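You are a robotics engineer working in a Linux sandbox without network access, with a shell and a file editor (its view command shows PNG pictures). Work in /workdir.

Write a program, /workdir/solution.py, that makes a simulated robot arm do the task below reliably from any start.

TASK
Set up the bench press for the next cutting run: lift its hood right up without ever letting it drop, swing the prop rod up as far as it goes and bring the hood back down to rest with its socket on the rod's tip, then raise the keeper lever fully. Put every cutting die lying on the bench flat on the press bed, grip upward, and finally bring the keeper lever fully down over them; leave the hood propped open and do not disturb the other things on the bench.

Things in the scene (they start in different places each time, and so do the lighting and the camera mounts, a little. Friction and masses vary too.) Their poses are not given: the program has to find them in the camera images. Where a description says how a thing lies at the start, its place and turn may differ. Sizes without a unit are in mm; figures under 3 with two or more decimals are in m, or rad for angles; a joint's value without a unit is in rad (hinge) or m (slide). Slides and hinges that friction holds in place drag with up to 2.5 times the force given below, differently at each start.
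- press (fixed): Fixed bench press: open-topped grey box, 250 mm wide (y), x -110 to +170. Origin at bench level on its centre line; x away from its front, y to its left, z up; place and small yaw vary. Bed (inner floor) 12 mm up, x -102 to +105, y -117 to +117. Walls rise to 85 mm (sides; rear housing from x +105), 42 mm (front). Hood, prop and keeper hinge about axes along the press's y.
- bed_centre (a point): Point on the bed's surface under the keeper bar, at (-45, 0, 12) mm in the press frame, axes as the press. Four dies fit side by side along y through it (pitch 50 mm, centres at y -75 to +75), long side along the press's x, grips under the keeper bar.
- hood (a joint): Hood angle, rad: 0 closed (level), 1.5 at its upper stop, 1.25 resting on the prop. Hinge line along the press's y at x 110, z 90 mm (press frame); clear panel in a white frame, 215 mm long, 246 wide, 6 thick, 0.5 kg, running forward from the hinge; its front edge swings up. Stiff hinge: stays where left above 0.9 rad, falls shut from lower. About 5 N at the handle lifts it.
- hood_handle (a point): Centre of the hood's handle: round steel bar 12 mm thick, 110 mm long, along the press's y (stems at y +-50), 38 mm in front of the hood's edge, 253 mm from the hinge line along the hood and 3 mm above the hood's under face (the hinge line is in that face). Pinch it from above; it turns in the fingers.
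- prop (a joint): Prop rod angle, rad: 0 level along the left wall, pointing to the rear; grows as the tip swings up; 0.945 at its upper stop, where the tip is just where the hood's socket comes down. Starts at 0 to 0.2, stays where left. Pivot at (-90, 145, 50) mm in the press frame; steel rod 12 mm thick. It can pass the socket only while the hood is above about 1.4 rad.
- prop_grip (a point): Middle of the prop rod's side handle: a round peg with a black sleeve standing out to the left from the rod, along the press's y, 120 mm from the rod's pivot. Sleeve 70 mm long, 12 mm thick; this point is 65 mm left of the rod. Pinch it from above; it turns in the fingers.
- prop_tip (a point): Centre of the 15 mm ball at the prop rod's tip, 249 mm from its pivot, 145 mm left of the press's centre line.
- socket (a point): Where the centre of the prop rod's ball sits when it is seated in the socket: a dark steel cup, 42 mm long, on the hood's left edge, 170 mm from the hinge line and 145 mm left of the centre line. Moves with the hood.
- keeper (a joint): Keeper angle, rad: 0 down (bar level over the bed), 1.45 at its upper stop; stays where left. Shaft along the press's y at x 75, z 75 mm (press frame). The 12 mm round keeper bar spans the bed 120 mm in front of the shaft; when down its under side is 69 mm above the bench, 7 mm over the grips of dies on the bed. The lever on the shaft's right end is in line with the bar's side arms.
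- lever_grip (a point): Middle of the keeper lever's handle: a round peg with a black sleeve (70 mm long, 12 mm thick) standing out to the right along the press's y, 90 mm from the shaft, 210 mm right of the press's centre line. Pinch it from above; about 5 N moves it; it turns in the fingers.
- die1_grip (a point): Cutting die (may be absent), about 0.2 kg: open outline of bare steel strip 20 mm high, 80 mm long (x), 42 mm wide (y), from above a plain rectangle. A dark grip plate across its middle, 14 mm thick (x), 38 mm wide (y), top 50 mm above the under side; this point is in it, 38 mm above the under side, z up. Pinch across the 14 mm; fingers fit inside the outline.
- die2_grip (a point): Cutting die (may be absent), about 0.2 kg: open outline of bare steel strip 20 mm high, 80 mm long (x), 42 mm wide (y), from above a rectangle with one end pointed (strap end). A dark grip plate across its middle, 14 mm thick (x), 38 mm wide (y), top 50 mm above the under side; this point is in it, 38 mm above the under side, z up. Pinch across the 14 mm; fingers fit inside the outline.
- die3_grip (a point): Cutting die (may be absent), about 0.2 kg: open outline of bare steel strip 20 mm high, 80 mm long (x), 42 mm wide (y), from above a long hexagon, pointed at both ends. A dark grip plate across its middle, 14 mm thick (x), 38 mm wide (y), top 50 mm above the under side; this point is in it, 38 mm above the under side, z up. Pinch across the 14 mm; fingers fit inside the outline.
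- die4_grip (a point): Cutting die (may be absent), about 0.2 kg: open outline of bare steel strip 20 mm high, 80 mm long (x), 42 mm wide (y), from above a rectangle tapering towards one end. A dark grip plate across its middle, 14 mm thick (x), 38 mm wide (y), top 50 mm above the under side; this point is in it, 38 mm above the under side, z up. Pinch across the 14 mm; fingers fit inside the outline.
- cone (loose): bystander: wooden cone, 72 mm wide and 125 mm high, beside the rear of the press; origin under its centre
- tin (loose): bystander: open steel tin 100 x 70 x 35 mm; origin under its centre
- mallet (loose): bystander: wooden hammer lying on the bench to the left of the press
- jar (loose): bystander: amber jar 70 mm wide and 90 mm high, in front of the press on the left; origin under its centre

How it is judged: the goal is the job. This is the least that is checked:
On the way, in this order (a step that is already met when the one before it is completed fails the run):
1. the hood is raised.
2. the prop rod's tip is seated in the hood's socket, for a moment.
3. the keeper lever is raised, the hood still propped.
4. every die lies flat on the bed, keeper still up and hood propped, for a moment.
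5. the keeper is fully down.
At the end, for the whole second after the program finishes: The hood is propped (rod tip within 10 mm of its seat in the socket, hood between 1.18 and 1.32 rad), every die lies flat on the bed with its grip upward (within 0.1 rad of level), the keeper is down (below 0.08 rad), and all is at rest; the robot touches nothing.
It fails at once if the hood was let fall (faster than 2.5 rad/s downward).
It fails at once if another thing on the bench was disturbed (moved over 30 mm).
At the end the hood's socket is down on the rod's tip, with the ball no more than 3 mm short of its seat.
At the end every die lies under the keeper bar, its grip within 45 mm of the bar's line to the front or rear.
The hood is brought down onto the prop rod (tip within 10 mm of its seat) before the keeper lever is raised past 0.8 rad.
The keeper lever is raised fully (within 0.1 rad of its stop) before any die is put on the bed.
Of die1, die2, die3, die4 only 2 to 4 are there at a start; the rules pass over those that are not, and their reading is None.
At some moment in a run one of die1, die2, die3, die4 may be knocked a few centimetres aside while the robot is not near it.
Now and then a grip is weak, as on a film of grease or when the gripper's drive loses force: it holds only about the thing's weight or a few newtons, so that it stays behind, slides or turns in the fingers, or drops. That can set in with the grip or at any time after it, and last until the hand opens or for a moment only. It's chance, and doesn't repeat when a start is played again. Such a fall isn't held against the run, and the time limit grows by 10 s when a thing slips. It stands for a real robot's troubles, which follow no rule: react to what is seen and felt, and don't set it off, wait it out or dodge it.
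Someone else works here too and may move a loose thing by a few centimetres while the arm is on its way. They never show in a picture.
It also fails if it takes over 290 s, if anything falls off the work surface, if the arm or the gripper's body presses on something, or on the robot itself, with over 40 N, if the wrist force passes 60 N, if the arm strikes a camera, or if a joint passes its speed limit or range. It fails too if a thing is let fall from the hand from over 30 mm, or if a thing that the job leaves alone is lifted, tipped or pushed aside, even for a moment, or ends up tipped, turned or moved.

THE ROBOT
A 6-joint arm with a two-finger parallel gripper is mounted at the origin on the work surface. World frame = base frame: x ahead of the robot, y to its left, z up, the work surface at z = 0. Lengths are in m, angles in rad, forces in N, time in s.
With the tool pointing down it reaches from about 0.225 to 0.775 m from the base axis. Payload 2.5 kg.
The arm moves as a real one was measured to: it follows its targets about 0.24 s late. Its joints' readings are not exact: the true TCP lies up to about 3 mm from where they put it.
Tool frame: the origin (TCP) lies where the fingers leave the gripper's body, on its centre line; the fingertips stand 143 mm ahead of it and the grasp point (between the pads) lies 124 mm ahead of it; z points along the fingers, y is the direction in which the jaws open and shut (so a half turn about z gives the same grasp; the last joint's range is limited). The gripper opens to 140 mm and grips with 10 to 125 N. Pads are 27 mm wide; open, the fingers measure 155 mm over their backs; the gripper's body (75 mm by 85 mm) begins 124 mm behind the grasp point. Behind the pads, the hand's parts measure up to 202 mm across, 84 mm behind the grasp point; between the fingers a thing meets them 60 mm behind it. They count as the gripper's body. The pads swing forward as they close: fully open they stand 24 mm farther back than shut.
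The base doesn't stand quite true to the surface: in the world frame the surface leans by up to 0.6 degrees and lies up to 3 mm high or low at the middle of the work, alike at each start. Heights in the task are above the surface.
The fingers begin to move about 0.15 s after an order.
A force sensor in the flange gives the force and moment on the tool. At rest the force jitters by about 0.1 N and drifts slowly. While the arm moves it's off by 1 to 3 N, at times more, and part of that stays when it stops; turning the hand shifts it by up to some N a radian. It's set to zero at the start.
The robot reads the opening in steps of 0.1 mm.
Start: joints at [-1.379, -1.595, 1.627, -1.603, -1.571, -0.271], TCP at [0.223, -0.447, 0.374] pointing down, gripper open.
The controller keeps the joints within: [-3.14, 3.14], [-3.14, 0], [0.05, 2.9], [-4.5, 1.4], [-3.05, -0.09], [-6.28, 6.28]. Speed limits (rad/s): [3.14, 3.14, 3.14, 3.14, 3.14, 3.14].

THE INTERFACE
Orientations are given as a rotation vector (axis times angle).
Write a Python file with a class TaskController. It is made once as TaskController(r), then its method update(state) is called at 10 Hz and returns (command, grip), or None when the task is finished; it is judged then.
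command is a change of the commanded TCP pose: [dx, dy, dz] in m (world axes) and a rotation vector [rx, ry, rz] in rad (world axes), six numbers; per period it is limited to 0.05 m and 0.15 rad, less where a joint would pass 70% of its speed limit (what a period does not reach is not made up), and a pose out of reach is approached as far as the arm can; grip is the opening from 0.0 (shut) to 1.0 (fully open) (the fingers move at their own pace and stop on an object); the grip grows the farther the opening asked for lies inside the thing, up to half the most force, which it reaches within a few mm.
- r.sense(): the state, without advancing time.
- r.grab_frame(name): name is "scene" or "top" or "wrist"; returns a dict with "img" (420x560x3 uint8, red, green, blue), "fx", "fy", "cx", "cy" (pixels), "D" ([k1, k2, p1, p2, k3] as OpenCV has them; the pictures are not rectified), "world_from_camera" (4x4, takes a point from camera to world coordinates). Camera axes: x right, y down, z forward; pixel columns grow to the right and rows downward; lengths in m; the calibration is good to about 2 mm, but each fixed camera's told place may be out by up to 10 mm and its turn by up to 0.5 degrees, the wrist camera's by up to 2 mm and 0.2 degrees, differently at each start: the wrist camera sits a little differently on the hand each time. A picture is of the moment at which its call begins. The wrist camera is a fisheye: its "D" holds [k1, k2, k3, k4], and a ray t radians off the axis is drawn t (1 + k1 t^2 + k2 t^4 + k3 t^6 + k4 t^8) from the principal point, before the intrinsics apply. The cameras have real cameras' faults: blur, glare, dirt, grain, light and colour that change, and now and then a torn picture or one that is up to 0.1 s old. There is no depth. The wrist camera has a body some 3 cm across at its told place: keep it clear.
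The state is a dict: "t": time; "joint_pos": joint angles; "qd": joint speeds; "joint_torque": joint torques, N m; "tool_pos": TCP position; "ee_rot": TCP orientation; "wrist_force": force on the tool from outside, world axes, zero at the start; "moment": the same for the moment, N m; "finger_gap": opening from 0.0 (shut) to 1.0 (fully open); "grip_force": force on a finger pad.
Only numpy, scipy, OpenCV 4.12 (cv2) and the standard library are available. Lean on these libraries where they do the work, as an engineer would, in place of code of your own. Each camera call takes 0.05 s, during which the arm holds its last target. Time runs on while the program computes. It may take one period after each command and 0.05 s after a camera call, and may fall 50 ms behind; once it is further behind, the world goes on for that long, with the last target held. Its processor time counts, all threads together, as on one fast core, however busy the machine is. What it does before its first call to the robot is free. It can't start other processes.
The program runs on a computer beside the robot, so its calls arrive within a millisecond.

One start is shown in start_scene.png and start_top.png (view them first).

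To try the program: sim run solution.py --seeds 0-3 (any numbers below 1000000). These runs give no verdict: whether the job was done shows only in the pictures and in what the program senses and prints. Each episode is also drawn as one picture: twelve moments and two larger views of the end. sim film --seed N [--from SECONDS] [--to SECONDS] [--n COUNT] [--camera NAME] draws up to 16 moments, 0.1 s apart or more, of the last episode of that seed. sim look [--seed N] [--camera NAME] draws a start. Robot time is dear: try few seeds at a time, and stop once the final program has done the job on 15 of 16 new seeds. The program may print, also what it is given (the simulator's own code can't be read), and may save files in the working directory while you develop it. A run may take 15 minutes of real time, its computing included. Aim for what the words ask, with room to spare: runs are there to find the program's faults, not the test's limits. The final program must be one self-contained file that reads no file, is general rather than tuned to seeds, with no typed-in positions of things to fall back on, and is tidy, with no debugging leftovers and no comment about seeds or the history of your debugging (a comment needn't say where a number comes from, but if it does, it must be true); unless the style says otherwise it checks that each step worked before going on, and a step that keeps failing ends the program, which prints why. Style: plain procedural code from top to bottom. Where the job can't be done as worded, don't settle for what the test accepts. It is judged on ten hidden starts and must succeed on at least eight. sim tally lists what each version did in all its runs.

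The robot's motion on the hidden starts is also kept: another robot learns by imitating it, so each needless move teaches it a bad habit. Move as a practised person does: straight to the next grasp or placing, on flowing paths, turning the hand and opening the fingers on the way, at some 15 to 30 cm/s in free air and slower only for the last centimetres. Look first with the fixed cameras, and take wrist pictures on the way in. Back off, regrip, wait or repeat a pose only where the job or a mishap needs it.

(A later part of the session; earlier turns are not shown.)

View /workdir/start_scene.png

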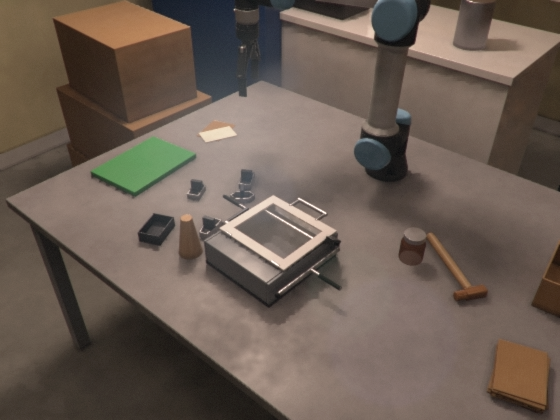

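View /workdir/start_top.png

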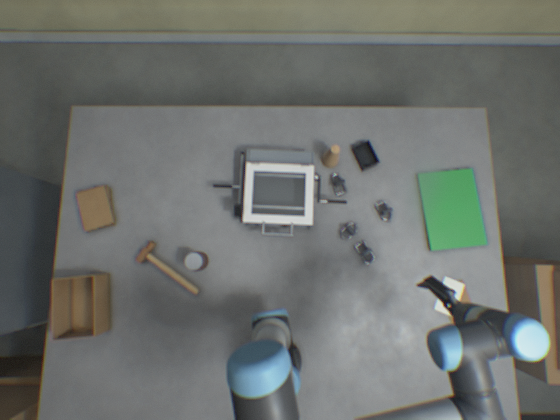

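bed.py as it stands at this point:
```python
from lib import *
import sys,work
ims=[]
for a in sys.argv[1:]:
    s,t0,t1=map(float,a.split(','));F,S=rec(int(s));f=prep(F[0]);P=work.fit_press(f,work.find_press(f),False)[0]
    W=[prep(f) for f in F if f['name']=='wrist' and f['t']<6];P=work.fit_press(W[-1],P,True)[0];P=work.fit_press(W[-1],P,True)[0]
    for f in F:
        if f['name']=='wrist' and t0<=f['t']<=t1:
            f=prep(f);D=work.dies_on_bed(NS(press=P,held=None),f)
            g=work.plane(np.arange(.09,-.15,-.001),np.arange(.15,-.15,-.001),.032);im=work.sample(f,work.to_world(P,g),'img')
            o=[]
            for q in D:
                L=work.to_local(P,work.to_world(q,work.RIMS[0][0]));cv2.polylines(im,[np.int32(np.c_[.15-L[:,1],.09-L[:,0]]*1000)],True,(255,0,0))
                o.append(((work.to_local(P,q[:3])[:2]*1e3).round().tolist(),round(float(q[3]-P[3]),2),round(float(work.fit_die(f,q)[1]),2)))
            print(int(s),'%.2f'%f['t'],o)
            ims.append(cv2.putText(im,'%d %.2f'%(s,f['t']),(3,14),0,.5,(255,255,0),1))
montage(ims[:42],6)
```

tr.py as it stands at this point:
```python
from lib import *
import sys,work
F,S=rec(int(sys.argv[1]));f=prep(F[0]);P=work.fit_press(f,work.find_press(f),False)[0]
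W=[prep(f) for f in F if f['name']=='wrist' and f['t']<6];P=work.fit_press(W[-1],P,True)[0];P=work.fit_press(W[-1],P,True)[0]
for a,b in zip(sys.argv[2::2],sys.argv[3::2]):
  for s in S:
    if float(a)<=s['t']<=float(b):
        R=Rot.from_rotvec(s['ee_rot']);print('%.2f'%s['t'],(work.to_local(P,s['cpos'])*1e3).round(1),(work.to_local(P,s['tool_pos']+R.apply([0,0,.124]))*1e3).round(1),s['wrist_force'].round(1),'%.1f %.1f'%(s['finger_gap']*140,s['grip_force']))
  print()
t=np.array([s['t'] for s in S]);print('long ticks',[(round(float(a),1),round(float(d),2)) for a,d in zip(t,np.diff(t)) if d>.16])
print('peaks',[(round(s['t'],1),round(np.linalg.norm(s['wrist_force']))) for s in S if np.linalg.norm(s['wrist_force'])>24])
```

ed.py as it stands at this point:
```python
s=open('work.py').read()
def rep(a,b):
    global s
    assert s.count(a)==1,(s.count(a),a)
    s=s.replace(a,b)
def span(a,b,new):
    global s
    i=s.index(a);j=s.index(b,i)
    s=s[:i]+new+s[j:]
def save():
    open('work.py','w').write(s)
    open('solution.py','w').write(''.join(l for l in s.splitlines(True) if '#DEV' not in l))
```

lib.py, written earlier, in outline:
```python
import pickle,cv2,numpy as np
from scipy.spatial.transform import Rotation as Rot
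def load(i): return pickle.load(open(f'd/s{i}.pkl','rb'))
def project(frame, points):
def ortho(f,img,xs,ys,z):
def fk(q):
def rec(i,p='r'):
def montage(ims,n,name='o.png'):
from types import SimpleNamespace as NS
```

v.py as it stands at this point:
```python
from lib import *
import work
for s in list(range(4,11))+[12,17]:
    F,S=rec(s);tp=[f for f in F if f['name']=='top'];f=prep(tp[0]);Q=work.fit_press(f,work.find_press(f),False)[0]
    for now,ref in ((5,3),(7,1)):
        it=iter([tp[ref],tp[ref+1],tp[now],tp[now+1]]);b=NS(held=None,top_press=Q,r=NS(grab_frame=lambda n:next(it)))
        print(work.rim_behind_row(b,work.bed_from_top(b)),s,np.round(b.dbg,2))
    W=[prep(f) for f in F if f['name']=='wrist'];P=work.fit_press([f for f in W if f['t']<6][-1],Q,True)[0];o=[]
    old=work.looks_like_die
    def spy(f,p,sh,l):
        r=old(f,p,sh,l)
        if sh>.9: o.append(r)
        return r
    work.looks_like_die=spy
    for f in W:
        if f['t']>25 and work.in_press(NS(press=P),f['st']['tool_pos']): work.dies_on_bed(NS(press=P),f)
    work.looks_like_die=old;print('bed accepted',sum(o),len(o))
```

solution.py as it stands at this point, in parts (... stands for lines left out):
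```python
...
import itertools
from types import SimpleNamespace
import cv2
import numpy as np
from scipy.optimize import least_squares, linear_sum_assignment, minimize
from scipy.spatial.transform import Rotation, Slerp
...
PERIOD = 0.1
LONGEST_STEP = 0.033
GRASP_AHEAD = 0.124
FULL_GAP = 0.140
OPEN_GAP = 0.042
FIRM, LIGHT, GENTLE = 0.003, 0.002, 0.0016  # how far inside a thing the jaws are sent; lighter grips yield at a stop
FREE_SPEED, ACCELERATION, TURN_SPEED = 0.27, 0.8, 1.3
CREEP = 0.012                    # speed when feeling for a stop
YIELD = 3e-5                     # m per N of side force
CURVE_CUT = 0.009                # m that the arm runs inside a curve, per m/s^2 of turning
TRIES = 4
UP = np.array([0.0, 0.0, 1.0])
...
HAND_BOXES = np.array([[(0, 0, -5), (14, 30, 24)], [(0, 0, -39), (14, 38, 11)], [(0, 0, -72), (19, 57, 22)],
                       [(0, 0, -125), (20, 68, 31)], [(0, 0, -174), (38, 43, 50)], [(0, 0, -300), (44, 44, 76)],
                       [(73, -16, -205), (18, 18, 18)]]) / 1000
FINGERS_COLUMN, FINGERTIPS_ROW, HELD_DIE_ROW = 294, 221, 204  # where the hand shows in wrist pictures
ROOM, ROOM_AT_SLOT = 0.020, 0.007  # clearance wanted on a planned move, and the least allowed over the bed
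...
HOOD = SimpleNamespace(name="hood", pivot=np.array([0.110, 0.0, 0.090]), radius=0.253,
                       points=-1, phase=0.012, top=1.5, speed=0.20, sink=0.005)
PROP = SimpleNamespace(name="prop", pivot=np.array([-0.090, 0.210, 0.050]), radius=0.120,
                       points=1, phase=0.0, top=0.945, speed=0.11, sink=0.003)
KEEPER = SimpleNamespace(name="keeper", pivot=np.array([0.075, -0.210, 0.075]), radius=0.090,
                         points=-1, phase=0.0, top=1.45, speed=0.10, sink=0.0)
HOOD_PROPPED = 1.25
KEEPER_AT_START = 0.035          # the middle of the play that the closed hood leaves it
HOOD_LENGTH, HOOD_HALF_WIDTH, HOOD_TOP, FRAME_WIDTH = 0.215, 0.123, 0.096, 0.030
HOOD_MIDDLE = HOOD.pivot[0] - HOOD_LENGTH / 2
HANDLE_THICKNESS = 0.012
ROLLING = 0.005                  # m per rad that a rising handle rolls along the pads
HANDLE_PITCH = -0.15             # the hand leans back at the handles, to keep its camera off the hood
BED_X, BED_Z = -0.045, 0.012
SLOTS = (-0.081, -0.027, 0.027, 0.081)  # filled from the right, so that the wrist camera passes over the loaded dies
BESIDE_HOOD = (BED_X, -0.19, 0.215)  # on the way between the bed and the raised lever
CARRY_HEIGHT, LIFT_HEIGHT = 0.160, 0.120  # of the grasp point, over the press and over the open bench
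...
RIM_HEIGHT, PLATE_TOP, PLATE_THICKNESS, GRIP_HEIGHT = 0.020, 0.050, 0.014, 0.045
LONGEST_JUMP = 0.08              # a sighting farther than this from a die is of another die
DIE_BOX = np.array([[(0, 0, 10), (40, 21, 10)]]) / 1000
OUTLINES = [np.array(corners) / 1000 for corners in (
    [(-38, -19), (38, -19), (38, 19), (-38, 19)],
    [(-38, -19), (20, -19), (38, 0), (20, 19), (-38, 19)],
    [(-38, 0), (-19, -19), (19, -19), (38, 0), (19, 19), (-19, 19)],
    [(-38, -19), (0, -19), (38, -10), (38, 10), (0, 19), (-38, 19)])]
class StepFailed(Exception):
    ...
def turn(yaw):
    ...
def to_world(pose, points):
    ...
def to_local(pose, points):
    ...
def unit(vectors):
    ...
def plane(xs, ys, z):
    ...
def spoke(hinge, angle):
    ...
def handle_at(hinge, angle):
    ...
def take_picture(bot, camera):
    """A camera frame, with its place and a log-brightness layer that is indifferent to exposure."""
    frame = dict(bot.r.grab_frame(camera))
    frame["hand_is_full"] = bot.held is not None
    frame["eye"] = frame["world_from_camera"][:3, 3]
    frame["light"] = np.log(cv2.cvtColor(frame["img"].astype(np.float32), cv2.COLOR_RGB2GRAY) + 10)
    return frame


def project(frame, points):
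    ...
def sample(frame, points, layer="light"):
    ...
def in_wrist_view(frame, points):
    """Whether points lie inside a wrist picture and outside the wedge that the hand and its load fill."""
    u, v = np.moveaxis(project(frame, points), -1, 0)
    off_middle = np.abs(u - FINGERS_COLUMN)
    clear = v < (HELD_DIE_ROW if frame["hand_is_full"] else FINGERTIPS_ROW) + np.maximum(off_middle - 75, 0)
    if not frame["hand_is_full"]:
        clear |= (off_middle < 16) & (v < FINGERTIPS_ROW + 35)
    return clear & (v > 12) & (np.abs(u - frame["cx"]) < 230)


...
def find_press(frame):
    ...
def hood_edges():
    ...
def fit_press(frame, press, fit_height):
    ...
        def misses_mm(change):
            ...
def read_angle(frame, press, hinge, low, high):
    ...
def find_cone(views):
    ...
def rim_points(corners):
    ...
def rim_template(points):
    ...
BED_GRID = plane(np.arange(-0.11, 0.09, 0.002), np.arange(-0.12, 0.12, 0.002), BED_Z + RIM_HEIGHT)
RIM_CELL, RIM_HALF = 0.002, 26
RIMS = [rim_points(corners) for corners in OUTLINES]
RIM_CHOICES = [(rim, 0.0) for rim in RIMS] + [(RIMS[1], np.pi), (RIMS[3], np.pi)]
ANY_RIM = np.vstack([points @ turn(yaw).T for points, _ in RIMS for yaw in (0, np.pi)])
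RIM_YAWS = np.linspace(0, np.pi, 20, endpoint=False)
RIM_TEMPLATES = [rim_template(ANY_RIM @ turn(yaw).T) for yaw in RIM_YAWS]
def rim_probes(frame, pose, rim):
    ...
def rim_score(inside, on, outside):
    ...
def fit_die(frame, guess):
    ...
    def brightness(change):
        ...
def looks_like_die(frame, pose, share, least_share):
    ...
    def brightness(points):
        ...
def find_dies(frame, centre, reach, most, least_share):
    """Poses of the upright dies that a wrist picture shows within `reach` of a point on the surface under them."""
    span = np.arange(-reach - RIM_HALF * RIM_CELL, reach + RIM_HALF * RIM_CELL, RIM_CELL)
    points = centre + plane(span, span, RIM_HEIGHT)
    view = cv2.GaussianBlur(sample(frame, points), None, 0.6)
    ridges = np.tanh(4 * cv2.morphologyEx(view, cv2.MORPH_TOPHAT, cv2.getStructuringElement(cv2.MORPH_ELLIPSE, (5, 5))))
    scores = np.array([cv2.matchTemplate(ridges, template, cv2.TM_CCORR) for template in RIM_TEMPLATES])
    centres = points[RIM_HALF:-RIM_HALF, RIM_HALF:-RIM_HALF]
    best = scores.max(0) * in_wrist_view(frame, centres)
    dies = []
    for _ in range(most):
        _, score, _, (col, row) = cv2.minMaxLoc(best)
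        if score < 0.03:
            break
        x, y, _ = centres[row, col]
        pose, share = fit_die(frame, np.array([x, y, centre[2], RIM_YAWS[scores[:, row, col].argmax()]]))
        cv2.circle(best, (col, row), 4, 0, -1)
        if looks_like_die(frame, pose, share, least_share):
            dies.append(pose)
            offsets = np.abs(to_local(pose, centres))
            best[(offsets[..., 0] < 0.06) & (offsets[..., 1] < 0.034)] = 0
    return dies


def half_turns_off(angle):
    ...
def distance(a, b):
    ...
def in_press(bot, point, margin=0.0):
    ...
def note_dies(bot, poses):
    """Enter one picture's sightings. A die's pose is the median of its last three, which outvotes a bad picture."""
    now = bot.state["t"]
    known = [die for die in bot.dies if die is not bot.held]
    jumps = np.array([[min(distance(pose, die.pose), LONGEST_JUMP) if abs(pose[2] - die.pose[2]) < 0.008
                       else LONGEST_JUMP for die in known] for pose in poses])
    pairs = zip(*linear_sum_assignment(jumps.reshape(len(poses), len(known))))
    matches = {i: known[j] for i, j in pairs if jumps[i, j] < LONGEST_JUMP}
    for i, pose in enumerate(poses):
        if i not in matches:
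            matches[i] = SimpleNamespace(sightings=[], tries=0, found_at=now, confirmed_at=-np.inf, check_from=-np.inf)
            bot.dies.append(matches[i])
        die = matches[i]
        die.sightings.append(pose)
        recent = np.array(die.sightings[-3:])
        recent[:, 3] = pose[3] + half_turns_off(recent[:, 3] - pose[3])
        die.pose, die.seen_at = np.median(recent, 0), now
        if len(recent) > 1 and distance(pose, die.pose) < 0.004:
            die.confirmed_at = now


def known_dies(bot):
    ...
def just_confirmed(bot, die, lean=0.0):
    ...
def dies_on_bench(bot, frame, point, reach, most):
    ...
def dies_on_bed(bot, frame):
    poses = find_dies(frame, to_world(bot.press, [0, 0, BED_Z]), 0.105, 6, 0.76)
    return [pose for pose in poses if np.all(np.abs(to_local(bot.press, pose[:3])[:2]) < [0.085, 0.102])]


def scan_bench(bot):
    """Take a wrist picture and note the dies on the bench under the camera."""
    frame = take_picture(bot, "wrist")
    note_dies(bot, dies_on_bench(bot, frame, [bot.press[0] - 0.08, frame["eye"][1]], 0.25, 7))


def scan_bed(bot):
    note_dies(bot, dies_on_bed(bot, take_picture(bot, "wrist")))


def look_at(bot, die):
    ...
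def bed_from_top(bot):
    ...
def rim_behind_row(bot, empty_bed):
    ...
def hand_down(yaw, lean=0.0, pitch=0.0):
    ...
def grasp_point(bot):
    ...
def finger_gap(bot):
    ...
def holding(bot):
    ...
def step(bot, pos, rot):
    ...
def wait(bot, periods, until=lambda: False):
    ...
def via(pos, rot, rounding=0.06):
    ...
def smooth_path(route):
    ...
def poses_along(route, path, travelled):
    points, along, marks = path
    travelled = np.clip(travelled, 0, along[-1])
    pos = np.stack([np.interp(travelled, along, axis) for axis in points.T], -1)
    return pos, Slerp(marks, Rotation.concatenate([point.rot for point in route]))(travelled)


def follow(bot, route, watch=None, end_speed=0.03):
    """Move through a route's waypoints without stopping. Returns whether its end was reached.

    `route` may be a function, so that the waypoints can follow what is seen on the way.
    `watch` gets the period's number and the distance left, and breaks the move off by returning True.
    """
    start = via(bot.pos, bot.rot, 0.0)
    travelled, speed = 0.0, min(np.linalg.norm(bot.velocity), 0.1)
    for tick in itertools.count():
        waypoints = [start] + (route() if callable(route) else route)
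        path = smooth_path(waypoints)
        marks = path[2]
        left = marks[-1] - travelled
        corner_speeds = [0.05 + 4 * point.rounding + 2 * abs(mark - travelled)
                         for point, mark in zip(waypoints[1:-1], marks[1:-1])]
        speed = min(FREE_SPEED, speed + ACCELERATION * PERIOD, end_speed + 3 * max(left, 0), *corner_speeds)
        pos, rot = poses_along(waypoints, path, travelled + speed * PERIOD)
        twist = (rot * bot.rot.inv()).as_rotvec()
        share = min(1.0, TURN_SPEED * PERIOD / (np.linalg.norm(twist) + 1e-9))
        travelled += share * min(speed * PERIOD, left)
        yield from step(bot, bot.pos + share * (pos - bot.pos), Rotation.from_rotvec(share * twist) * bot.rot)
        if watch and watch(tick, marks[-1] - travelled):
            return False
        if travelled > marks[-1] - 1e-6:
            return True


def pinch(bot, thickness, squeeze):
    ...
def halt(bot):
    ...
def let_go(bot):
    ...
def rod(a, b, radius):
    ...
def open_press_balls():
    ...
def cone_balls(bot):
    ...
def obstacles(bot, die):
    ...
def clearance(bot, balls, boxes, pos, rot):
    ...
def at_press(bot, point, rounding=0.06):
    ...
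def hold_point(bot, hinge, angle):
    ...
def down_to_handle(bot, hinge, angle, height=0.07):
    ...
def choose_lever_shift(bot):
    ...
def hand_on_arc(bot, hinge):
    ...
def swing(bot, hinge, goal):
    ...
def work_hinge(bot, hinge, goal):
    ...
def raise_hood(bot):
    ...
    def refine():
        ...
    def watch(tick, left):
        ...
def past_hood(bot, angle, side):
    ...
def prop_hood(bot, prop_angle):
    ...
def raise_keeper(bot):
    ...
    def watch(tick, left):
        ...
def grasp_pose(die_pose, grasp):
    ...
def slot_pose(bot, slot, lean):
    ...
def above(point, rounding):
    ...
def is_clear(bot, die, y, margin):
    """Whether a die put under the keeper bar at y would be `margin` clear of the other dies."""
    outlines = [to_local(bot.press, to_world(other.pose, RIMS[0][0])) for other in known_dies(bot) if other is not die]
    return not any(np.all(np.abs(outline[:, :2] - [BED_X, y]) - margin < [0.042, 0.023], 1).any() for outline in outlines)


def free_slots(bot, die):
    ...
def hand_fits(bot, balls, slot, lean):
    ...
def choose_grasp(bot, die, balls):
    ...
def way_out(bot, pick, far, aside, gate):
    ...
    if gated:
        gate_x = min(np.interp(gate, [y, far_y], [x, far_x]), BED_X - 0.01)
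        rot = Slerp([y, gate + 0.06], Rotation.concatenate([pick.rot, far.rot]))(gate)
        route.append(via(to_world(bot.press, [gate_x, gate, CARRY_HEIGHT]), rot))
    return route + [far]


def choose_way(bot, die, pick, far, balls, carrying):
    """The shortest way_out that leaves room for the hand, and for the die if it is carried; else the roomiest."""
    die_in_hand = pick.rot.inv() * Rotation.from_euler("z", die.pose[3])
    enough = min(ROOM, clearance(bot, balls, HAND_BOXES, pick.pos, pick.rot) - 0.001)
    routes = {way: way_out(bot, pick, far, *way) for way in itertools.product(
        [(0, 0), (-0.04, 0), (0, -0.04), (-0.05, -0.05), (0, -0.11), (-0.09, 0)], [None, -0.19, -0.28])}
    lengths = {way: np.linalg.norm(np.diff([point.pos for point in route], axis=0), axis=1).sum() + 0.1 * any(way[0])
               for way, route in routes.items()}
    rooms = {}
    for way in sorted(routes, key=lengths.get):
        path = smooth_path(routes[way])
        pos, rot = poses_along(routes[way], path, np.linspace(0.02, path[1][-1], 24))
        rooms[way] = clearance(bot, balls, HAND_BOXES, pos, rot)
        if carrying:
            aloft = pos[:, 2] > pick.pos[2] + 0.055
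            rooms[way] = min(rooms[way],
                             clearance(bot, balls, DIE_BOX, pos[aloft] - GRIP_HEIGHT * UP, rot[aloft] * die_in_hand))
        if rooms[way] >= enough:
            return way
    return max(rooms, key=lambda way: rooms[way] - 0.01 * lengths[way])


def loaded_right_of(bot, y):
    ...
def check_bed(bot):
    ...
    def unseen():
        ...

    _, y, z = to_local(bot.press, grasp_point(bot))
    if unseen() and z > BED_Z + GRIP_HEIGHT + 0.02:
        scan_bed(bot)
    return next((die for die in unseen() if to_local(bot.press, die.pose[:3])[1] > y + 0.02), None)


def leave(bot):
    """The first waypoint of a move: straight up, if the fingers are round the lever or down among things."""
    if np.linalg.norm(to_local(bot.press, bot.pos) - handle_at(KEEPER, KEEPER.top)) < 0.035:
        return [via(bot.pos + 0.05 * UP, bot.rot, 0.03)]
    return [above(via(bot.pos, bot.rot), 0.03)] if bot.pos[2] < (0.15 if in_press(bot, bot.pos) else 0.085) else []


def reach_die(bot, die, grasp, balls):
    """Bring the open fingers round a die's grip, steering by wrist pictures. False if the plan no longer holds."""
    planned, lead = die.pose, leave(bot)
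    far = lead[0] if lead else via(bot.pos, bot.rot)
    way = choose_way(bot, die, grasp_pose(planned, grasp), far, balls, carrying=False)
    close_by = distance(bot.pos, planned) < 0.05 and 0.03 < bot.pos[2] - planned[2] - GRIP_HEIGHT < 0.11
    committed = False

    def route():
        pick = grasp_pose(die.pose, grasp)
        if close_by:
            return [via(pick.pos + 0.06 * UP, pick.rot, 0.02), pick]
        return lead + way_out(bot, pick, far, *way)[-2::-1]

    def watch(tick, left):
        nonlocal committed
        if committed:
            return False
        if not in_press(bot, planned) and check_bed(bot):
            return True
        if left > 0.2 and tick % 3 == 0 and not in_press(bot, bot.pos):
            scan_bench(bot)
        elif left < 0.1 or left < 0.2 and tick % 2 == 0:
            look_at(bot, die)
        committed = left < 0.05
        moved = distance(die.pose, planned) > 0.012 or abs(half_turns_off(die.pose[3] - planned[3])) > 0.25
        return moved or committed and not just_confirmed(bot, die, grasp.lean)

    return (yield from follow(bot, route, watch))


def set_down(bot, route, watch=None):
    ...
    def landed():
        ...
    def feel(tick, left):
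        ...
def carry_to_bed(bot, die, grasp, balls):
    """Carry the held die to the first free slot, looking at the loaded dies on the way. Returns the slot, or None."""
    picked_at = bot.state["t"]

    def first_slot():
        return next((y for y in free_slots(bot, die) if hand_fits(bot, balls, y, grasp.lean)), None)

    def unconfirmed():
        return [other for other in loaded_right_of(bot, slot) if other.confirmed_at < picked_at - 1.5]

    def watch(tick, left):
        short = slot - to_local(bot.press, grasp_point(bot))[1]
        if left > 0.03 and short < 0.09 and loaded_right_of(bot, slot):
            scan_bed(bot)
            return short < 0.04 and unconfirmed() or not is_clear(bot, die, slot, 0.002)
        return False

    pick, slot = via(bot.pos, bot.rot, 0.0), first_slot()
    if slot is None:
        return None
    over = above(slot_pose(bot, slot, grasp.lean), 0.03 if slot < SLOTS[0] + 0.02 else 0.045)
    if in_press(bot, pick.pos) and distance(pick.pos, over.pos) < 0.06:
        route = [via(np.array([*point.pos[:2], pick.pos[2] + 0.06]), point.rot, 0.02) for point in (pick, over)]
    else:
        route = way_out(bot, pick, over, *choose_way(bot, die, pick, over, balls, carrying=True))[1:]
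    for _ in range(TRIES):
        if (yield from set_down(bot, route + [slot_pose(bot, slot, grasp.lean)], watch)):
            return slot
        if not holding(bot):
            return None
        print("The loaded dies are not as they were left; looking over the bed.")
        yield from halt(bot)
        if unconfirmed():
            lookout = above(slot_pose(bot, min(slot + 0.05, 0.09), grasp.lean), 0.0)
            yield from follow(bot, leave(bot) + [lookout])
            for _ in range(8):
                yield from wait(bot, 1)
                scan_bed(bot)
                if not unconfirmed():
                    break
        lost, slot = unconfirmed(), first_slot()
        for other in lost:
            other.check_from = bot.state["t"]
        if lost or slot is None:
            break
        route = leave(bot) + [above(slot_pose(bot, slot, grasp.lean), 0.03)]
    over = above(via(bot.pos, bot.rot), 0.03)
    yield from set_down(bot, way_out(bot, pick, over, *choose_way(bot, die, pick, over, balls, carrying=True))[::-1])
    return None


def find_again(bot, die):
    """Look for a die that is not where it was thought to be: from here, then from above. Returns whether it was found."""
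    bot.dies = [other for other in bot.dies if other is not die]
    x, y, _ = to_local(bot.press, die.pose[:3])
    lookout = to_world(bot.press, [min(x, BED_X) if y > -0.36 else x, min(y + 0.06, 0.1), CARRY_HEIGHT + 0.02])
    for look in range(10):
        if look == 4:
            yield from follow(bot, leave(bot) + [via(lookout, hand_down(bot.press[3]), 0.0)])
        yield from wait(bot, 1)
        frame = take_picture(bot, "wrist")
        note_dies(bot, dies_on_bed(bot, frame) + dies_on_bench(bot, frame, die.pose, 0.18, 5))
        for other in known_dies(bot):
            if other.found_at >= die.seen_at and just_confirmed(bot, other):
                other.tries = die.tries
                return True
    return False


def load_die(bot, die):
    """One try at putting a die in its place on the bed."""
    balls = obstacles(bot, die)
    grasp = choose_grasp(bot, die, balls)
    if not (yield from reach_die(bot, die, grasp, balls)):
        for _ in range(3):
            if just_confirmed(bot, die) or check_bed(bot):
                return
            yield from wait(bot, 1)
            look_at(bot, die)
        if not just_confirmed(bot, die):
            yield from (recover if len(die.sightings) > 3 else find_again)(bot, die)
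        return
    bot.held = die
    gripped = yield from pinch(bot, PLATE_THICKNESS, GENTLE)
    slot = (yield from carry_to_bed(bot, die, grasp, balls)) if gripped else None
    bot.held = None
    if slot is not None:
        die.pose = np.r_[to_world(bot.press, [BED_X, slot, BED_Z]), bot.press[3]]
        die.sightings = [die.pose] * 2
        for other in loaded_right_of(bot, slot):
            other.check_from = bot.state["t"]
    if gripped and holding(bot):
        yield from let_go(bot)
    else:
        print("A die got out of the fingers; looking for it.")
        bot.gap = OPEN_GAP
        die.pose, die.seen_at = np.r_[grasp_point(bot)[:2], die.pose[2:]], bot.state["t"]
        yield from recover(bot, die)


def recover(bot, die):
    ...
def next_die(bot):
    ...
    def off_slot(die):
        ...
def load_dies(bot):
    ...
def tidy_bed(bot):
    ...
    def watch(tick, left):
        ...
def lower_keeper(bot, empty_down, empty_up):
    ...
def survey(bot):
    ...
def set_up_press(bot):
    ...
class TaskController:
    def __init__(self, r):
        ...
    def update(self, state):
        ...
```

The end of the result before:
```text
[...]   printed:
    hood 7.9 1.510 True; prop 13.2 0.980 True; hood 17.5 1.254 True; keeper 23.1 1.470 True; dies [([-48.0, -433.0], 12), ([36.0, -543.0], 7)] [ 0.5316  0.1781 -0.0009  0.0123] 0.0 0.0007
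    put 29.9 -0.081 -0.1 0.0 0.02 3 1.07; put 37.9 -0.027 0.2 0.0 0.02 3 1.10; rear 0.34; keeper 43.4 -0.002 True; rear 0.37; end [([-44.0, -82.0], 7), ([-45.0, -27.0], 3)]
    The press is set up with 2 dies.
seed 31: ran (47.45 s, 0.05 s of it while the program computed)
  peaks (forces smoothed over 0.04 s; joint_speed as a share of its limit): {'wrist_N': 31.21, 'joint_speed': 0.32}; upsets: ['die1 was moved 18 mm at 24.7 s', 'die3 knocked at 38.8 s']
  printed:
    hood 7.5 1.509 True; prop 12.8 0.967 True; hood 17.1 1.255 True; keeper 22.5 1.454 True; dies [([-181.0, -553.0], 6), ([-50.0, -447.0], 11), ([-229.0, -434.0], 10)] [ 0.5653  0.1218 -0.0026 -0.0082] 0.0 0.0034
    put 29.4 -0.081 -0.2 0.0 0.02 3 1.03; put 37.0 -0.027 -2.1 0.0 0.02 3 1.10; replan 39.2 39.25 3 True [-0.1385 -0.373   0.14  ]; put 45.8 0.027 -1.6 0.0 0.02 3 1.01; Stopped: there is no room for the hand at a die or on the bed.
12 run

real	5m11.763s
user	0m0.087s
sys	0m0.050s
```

```bash
cd /workdir; python3 bed.py 21,45.9,46.5 21,48,51.5 28,29.5,30.2 28,37.4,39.6 28,43.4,46 31,44,47.5; python3 tr.py 28 43 46
```

View /workdir/o.png

```text
21 46.30 [([-2.0, -39.0], 3.09, 0.93), ([-45.0, -81.0], 3.12, 1.0)]
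21 46.45 [([-3.0, -39.0], 3.09, 0.97), ([-45.0, -81.0], 3.12, 1.0)]
21 48.05 [([-3.0, -40.0], 3.09, 0.99), ([-46.0, -82.0], 3.13, 1.0)]
21 48.20 [([-3.0, -40.0], 3.1, 0.99), ([-45.0, -82.0], 3.13, 1.0)]
21 48.35 [([-3.0, -39.0], 3.1, 1.0), ([-45.0, -82.0], 3.11, 0.98)]
21 48.50 [([-3.0, -39.0], 3.08, 1.0), ([-46.0, -82.0], 3.12, 1.0)]
21 49.95 [([-3.0, -39.0], 3.09, 0.98), ([-46.0, -82.0], 3.14, 1.0)]
28 29.90 []
28 30.05 [([-44.0, -81.0], 6.28, 0.98)]
28 37.55 []
28 37.70 []
28 37.85 []
28 39.00 []
28 39.15 []
28 39.30 []
28 39.45 []
28 39.60 []
28 43.60 []
28 43.75 []
28 43.90 []
28 44.05 []
31 44.00 [([-10.0, -80.0], 0.01, 1.0)]
31 44.15 [([-11.0, -80.0], 0.0, 1.0), ([-47.0, -26.0], 0.01, 0.78)]
31 44.30 [([-47.0, -26.0], -0.01, 1.0), ([-10.0, -80.0], -0.0, 0.98)]
31 44.45 [([-47.0, -26.0], -0.01, 1.0), ([-11.0, -80.0], 0.01, 0.98)]
31 46.10 [([-47.0, -27.0], -0.02, 1.0), ([-10.0, -81.0], 0.0, 0.86), ([-48.0, 27.0], 0.0, 1.0)]
43.00 [ 120.2 -374.4   44.5] [ 120.  -374.3   48.3] [-1.  -0.3 -1.5] 13.1 19.9
43.10 [ 120.2 -374.4   43.3] [ 120.  -374.3   47.1] [-0.9 -0.4 -1.4] 13.1 19.9
43.20 [ 120.2 -374.4   42.1] [ 120.  -374.3   45.8] [-1.2 -0.1 -1.6] 13.1 19.9
43.30 [ 120.3 -374.5   45.3] [ 120.3 -374.5   45.3] [-3.2  0.7 10.3] 13.2 20.9
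43.40 [ 120.3 -374.5   45.3] [ 120.7 -374.7   45.1] [-3.8  1.3 17.2] 13.2 21.9
43.50 [ 120.3 -374.5   45.3] [ 120.4 -374.5   44.7] [-1.9 -0.6 -0.3] 23.1 0.0
43.60 [ 120.3 -374.5   45.3] [ 120.3 -374.4   44.6] [-1.2 -0.6  0.7] 41.8 0.0
43.75 [ 120.3 -374.5   45.3] [ 120.3 -374.5   45. ] [-1.6 -0.6 -0.1] 42.0 0.0
43.90 [ 120.3 -374.5   45.3] [ 120.3 -374.5   45.2] [-1.4 -0.4  0.1] 42.0 0.0
44.05 [ 120.3 -374.5   53.3] [ 120.3 -374.4   45.3] [-1.4 -0.6  0.2] 42.0 0.0
44.20 [ 120.3 -374.5   69.3] [ 120.3 -374.4   45.4] [-1.1 -0.7 -0.4] 42.0 0.0
44.30 [ 120.3 -374.5   93.3] [ 120.2 -374.4   48.2] [-1.8 -0.6 -0.7] 42.0 0.0
44.40 [ 120.3 -374.5  120.3] [ 120.2 -374.4   56.2] [-0.6  0.1 -1. ] 42.0 0.0
44.50 [ 119.6 -373.   144.5] [ 120.4 -374.5   70.9] [-0.2 -0.2 -0.8] 42.0 0.0
44.60 [ 114.7 -362.5  159.4] [ 120.8 -374.6   91.3] [-0.9  0.  -0.8] 42.0 0.0
44.70 [ 107.2 -346.5  163.8] [ 120.8 -374.1  114.2] [-0.5 -0.8  1. ] 42.0 0.0
44.80 [  97.9 -326.5  164.8] [ 118.9 -370.1  134.8] [-0.3 -1.7  0.5] 42.0 0.0
44.90 [  86.7 -302.5  166. ] [ 114.4 -360.8  149.3] [-1.4 -2.1  1.4] 42.0 0.0
45.00 [  75.2 -278.1  167.2] [ 107.8 -346.5  157.7] [-0.5 -0.9  0.8] 42.0 0.0
45.10 [  63.8 -253.7  168.5] [  99.3 -327.9  162.2] [-1.9 -1.5  0.7] 42.0 0.0
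45.20 [  52.4 -229.2  169.7] [  89.4 -306.2  165. ] [-0.2 -0.8 -0.4] 42.0 0.0
45.30 [  40.9 -204.8  170.9] [  78.7 -283.   166.9] [-0.7 -0.2 -0. ] 42.0 0.0
45.40 [  29.5 -180.4  172.1] [  67.6 -259.   168.5] [-1.2 -0.3  0.4] 42.0 0.0
45.50 [  18.1 -155.9  173.4] [  56.3 -234.7  169.8] [-1.3 -1.2  1. ] 42.0 0.0
45.60 [   6.7 -131.5  174.6] [  45.5 -211.   171.3] [ 4.6 -7.1 -2. ] 42.0 3.3
45.70 [  -4.8 -107.1  175.8] [  34.2 -186.7  172.5] [ 5.4 -7.3 -2.9] 42.0 3.4
45.80 [-16.2 -82.7 177. ] [  22.8 -162.3  173.6] [ 5.9 -8.2 -2.2] 42.0 3.9
45.90 [-26.1 -61.5 178.1] [  11.5 -138.1  175.1] [ 3.9 -6.4  2.2] 42.0 2.7

long ticks [(0.0, 0.2), (20.1, 0.2), (23.2, 0.25)]
peaks [(13.3, 27), (21.8, 27), (21.9, 30), (21.9, 30), (22.1, 28), (22.1, 25), (23.1, 27)]
```

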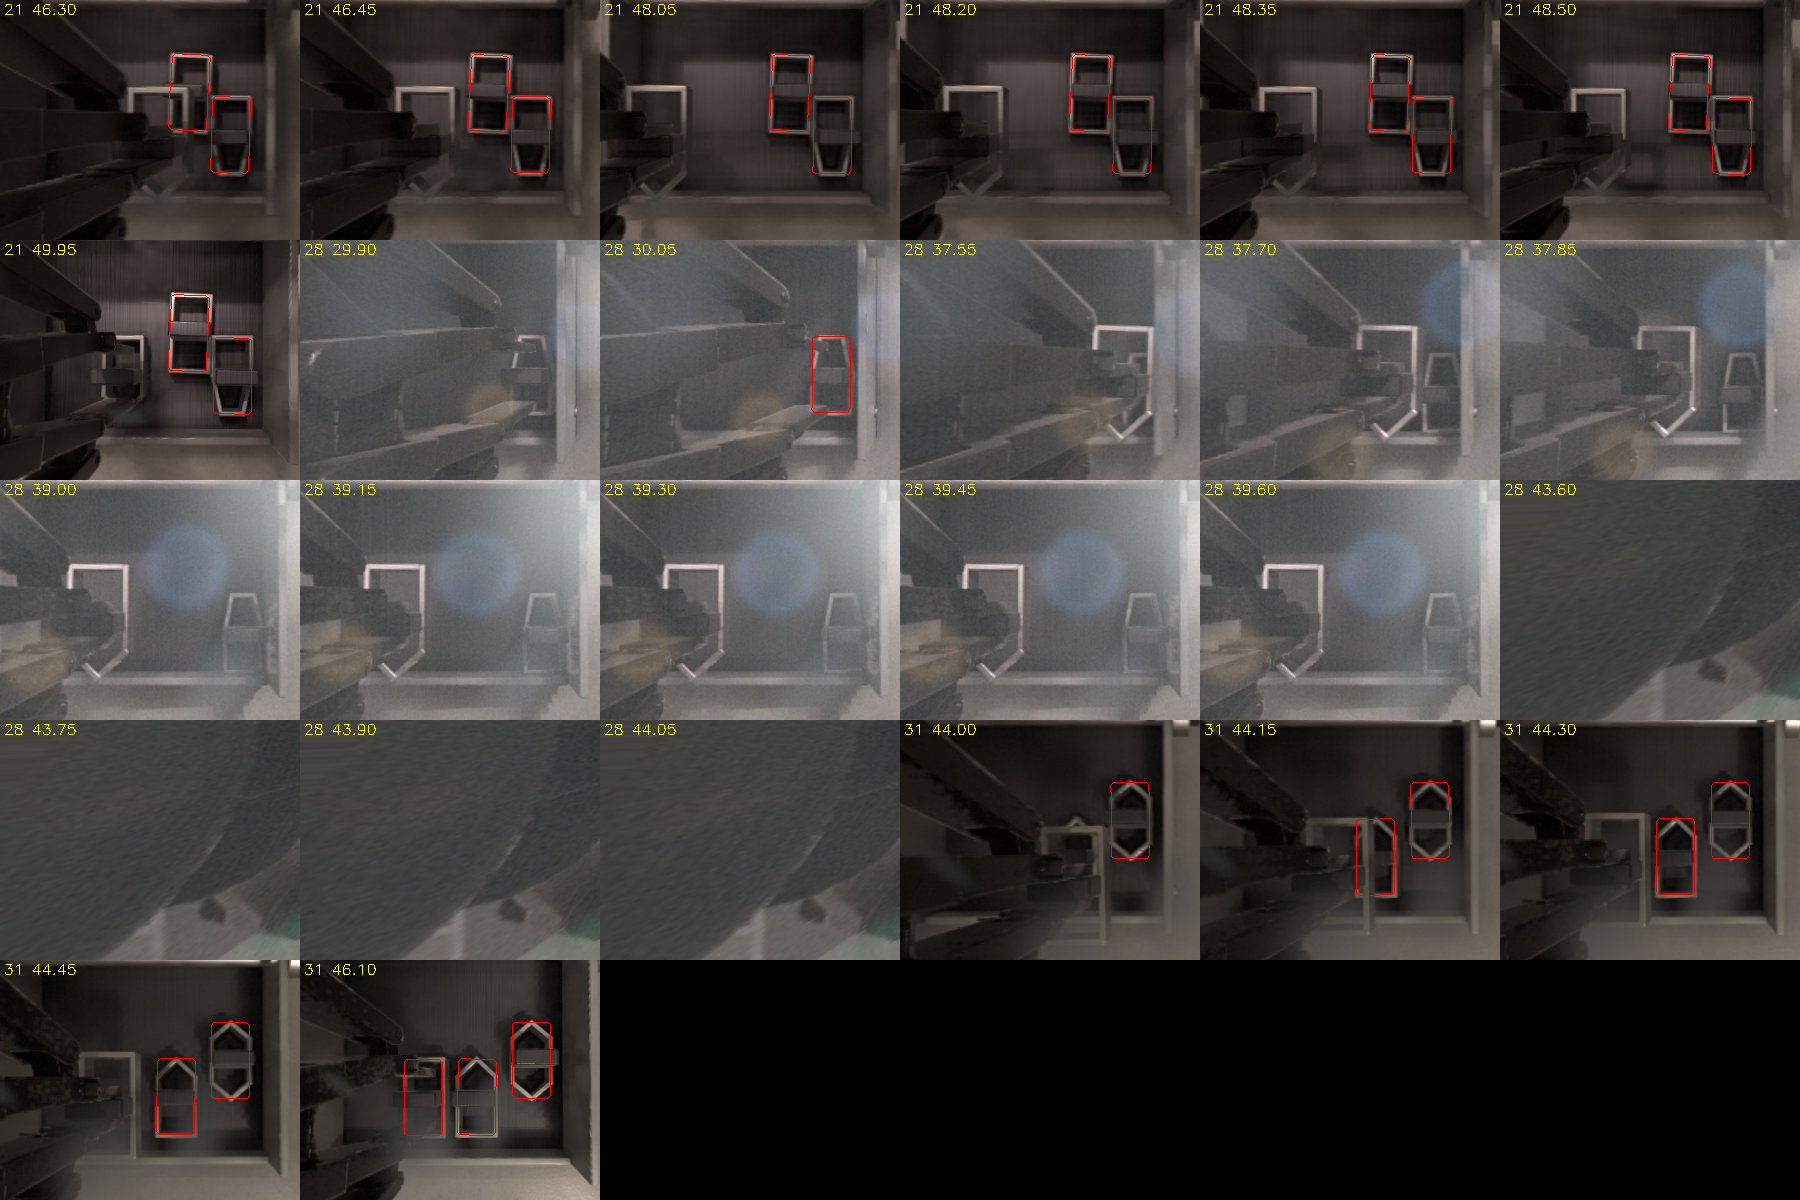

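```bash
cd /workdir; python3 - <<'E'
import ed
from ed import *
rep('''    poses = find_dies(frame, to_world(bot.press, [0, 0, BED_Z]), 0.105, 6, 0.76)
    return [pose for pose in poses if np.all(np.abs(to_local(bot.press, pose[:3])[:2]) < [0.085, 0.102])]
''','''    """The dies on the bed. The bed is nearly black, so most of the light on its darkest parts is glare and is taken off."""
    grey = np.exp(frame["light"])
    darkest = cv2.erode(cv2.resize(grey, None, fx=0.25, fy=0.25, interpolation=cv2.INTER_AREA), np.ones((9, 9)))
    glare = 0.75 * np.maximum(cv2.resize(cv2.blur(darkest, (7, 7)), grey.shape[::-1]) - 40, 0)
    frame = dict(frame, light=np.log(np.maximum(grey - glare, 10)))
    poses = find_dies(frame, to_world(bot.press, [-0.015, 0, BED_Z]), (0.068, 0.1), 6, 0.76)
    return poses
'''.replace("    poses = find_dies","    return find_dies").replace("    return poses\n",""))
rep('''    span = np.arange(-reach - RIM_HALF * RIM_CELL, reach + RIM_HALF * RIM_CELL, RIM_CELL)
    points = centre + plane(span, span, RIM_HEIGHT)
''','''    halves = np.add(reach, [RIM_HALF * RIM_CELL] * 2)
    points = centre + plane(*[np.arange(-half, half, RIM_CELL) for half in halves], RIM_HEIGHT)
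''')
rep("(0.068, 0.1)","(0.07, 0.105)")
rep('''    frame = take_picture(bot, "wrist")
    note_dies(bot, dies_on_bench(bot, frame, [bot.press[0] - 0.08, frame["eye"][1]], 0.25, 7))
''','''    frame = take_picture(bot, "wrist")
    note_dies(bot, dies_on_bench(bot, frame, [bot.press[0] - 0.07, frame["eye"][1]], (0.28, 0.24), 7))
    for die in bot.dies:
        in_plain_view = (distance(frame["eye"], die.pose) < 0.22 and not in_press(bot, die.pose)
                         and in_wrist_view(frame, to_world(die.pose, ANY_RIM)).all())
        if in_plain_view and len(die.sightings) < 3 and die.seen_at < bot.state["t"]:
            die.sightings.pop()
    bot.dies = [die for die in bot.dies if die.sightings]
''')
rep("note the dies on the bench under the camera.","note the dies on the bench under it; forget stray sightings it does not bear out.")
rep('''    outlines = [to_local(bot.press, to_world(other.pose, RIMS[0][0])) for other in known_dies(bot) if other is not die]
''','''    outlines = [to_local(bot.press, to_world(other.sightings[-1], RIMS[0][0]))
                for other in known_dies(bot) if other is not die]
''')
rep("other.confirmed_at < picked_at - 1.5","other.seen_at < picked_at - 1.5")
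ed.s=ed.s.replace("unconfirmed()","unseen()")
rep('''        if travelled > marks[-1] - 1e-6:''','''        if np.linalg.norm(bot.state["wrist_force"]) > 35:
            yield from halt(bot)
            raise StepFailed("the hand ran into something")
        if travelled > marks[-1] - 1e-6:''')
span("def choose_way","    enough =",'''def choose_way(bot, pick, far, balls, lean=None):
    """The shortest way_out with room to spare, else the roomiest. `lean` is given if a die is carried."""
''')
rep('''        if carrying:
            aloft = pos[:, 2] > pick.pos[2] + 0.055
''','''        if lean is not None:
            aloft, die_in_hand = pos[:, 2] > pick.pos[2] + 0.055, hand_down(0.0, lean).inv()
''')
rep("    return max(rooms, key=",'''    if max(rooms.values()) < -0.003:
        raise StepFailed("there is no clear way to or from a die")
    return max(rooms, key=''')
ed.s=ed.s.replace("choose_way(bot, die, pick, over, balls, carrying=True)","choose_way(bot, pick, over, balls, grasp.lean)")
rep("choose_way(bot, die, grasp_pose(planned, grasp), far, balls, carrying=False)","choose_way(bot, grasp_pose(planned, grasp), far, balls)")
span("def leave","def reach_die",'''def leave(bot):
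    """The first waypoints of a move, if the fingers are round the lever or down among things."""
    if np.linalg.norm(to_local(bot.press, bot.pos) - handle_at(KEEPER, KEEPER.top)) < 0.035:
        return [via(bot.pos + 0.05 * UP, bot.rot, 0.03)]
    if in_press(bot, bot.pos):
        return [above(via(bot.pos, bot.rot), 0.03)] if bot.pos[2] < CARRY_HEIGHT - 0.01 else []
    back = -bot.rot.apply(UP)
    return [via(bot.pos + back * (LIFT_HEIGHT - bot.pos[2]) / back[2], bot.rot, 0.03)] if bot.pos[2] < 0.095 else []


def travel(bot, goal, watch=None):
    """Take the empty hand to a waypoint at carrying height, round the lever and the hood."""
    lead = leave(bot)
    start = lead[0] if lead else via(bot.pos, bot.rot)
    right, left = sorted((start, goal), key=lambda point: to_local(bot.press, point.pos)[1])
    route = way_out(bot, right, left, *choose_way(bot, right, left, obstacles(bot, None)))
    yield from follow(bot, lead + (route if right is start else route[::-1])[1:], watch)


''')
rep("follow(bot, leave(bot) + [via(lookout, hand_down(bot.press[3]), 0.0)])","travel(bot, via(lookout, hand_down(bot.press[3]), 0.0))")
rep("min(x, BED_X) if y > -0.36 else x, min(y + 0.06, 0.1)","min(x, BED_X) if y > -0.39 else x, min(y + 0.06, 0.1)")
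rep("    close_by = distance(bot.pos, planned) < 0.05 and 0.03 < bot.pos[2] - planned[2] - GRIP_HEIGHT < 0.11\n","    close_by = (distance(bot.pos, planned) < 0.05 and 0.03 < bot.pos[2] - planned[2] - GRIP_HEIGHT < 0.11\n                and not any(way[0]))\n")
rep('''    balls = obstacles(bot, die)
    grasp = choose_grasp''','''    if in_press(bot, die.pose) and not in_press(bot, bot.pos):
        yield from travel(bot, above(slot_pose(bot, to_local(bot.press, die.pose[:3])[1], 0.0), 0.0))
    balls = obstacles(bot, die)
    if in_press(bot, die.pose) and to_local(bot.press, die.pose[:3])[0] > BED_X + 0.02:
        yield from draw_forward(bot, die, balls)
        return
    grasp = choose_grasp''')
rep('''        die.pose = np.r_[to_world(bot.press, [BED_X, slot, BED_Z]), bot.press[3]]
        die.sightings = [die.pose] * 2
        for other in loaded_right_of(bot, slot):
            other.check_from = bot.state["t"]
''','''        expect_in_row(bot, die, slot)
''')
rep("def load_die(bot, die):",'''def expect_in_row(bot, die, y):
    """Note where a die has been left, and have check_bed look at it and at those to its right."""
    die.pose = np.r_[to_world(bot.press, [BED_X, y, BED_Z]), bot.press[3]]
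    die.sightings = [die.pose] * 2
    for other in loaded_right_of(bot, y):
        other.check_from = bot.state["t"]


def draw_forward(bot, die, balls):
    """Reach in under the hood with the hand tilted, and slide a die back into the row with the rear finger."""
    x, y, _ = to_local(bot.press, die.pose[:3])
    yaw = bot.press[3] + np.clip(half_turns_off(die.pose[3] - bot.press[3]), -0.6, 0.6)
    start, end = to_world(bot.press, [[x, y, BED_Z + GRIP_HEIGHT + 0.005],
                                      [BED_X - (OPEN_GAP - PLATE_THICKNESS) / 2, y, BED_Z + GRIP_HEIGHT + 0.005]])
    hands = [Rotation.from_rotvec(pitch * turn(bot.press[3])[:, 1]) * hand_down(yaw) for pitch in (-0.2, -0.3, -0.4, -0.5)]
    rooms = [min(clearance(bot, balls[balls[:, 2] > 0.09], HAND_BOXES, start, rot), 0.012) for rot in hands]
    if max(rooms) < 0.002:
        raise StepFailed("a die lies too far under the hood to be reached")
    rot = hands[np.argmax(rooms)]
    print("draw %.1f"%bot.state["t"],x,y,rooms)  #DEV
    yield from follow(bot, leave(bot) + [via(start - 0.1 * rot.apply(UP), rot, 0.03), via(start, rot, 0.0)])
    yield from follow(bot, [via(end, rot, 0.0)], lambda tick, left: np.linalg.norm(bot.state["wrist_force"]) > 15,
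                      top_speed=0.06)
    yield from wait(bot, 5, lambda: np.linalg.norm(grasp_point(bot) - bot.pos) < 0.005)
    expect_in_row(bot, die, y)


def load_die(bot, die):''')
rep("watch=None, end_speed=0.03):","watch=None, end_speed=0.03, top_speed=FREE_SPEED):")
rep("min(FREE_SPEED, speed +","min(top_speed, speed +")
rep('''        die = matches[i]
''','''        die = matches[i]
        if die.sightings and in_press(bot, pose) and distance(pose, die.pose) > 0.025:
            die.sightings.append(pose)  # a loaded die is passed too quickly to wait for a second picture
''')
save()
E
cat > v.py <<'E'
from lib import *
import work
from multiprocessing import Pool
def one(s):
    F,S=rec(s);f=prep(F[0]);Q=work.fit_press(f,work.find_press(f),False)[0]
    W=[prep(f) for f in F if f['name']=='wrist'];P=work.fit_press([f for f in W if f['t']<6][-1],Q,True)[0];o=[]
    for f in W:
        if f['t']>25 and work.in_press(NS(press=P),f['st']['tool_pos']):
            f['hand_is_full']=f['st']['finger_gap']<.12
            D=[work.to_local(P,q[:3])[:2]*1e3 for q in work.dies_on_bed(NS(press=P),f)]
            odd=[d.round().astype(int).tolist() for d in D if min(np.hypot(d[0]+45,d[1]-y*1e3) for y in work.SLOTS)>8]
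            o.append(str(len(D))+(str(odd).replace(' ','')[1:-1] if odd else ''))
    return '%d: '%s+' '.join(o)
print('\n'.join(Pool(4).map(one,[4,5,6,7,8,10,11,12,17]+list(range(20,32)))))
E
python3 v.py
```

```text
4: 0 0 1 0 1 1 1 1 1 2 2 1 2 2 2 2 2 3
5: 0 0 1[61,-92] 0 0 1 1 1 1 1 2
6: 0 0 1 0 1 1 1 1 2
7: 0 0 1 0 1 1 1 1 2 2 1 2 2 2 2 1 3 1 0 2 1 3 2 2 3 4
8: 0 0 0 1 1[-88,-67] 0 1 1 1 1 1 2 2[-64,-7] 1 2 2 3[-41,8] 2 2 3 1
10: 0 0 1 0 1 1 1 1 2 1 1 2 2 2 2 2 3 0 1 2 3 3 3 3 4
11: 0 1 1 1 2 2 2 3 0 2 3 3 3 4
12: 0 0 1 0 1 1 1 1 1 2 2 1 2 2 2 2 2 3 0 1 2 3 3 3 3 3 4
17: 0 0 0 1 0 0 1 1 1 1 1 2
20: 1 0 1 1 1 1 2
21: 1 0 1 1 1 2 2 2[-4,-42] 2[-3,-39] 2[-3,-39] 2[-3,-39] 2[-3,-40] 2[-3,-40] 2[-3,-40] 2[-3,-40] 2[-3,-39] 3[-3,-39]
22: 1 1 1 2 2 2 3 1 2 3 3 3 4
23: 1 0 0 1[-60,-89] 1[-60,-89] 1[-60,-89] 1[-59,-89] 1[-59,-90] 1[-59,-90] 1[-59,-89] 1[-59,-89] 2[-59,-90]
24: 2[33,-91] 0 1 1 2 1 2 1 0 1[-34,-51] 2[-34,-51],[-42,-91] 2[-42,-91],[-34,-51] 2[-42,-91],[-34,-51] 1[-34,-52] 2[-42,-92],[-34,-52] 2[-42,-94],[-34,-52] 2[-42,-91],[-34,-52] 2[-42,-91],[-34,-52] 3[-42,-94],[-34,-52]
25: 0 1 0 1 1 2
26: 1 0 1 1 1 2
27: 1 0 1 1 2 2 1 2 2 2 3
28: 1 1 0 1[-62,-96] 0 0 0 0 0 0 0 0 0
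29: 1 1[58,-94] 1 1 1 2 2[-58,-33] 1 2 2 2 3 1 2 3 3 3 4 3
30: 1 0 1 1 1 2
31: 1[-56,-81] 1[56,-84] 1[-57,-80] 1[-57,-80] 1[-57,-80] 2[-57,-80],[-55,-25] 2[-57,-80],[-55,-24] 1[-20,-80] 2[-20,-79],[-56,-25] 2[-56,-24],[-20,-79] 2[-56,-25],[-20,-79] 3[-56,-26],[-20,-80],[-56,27]
```

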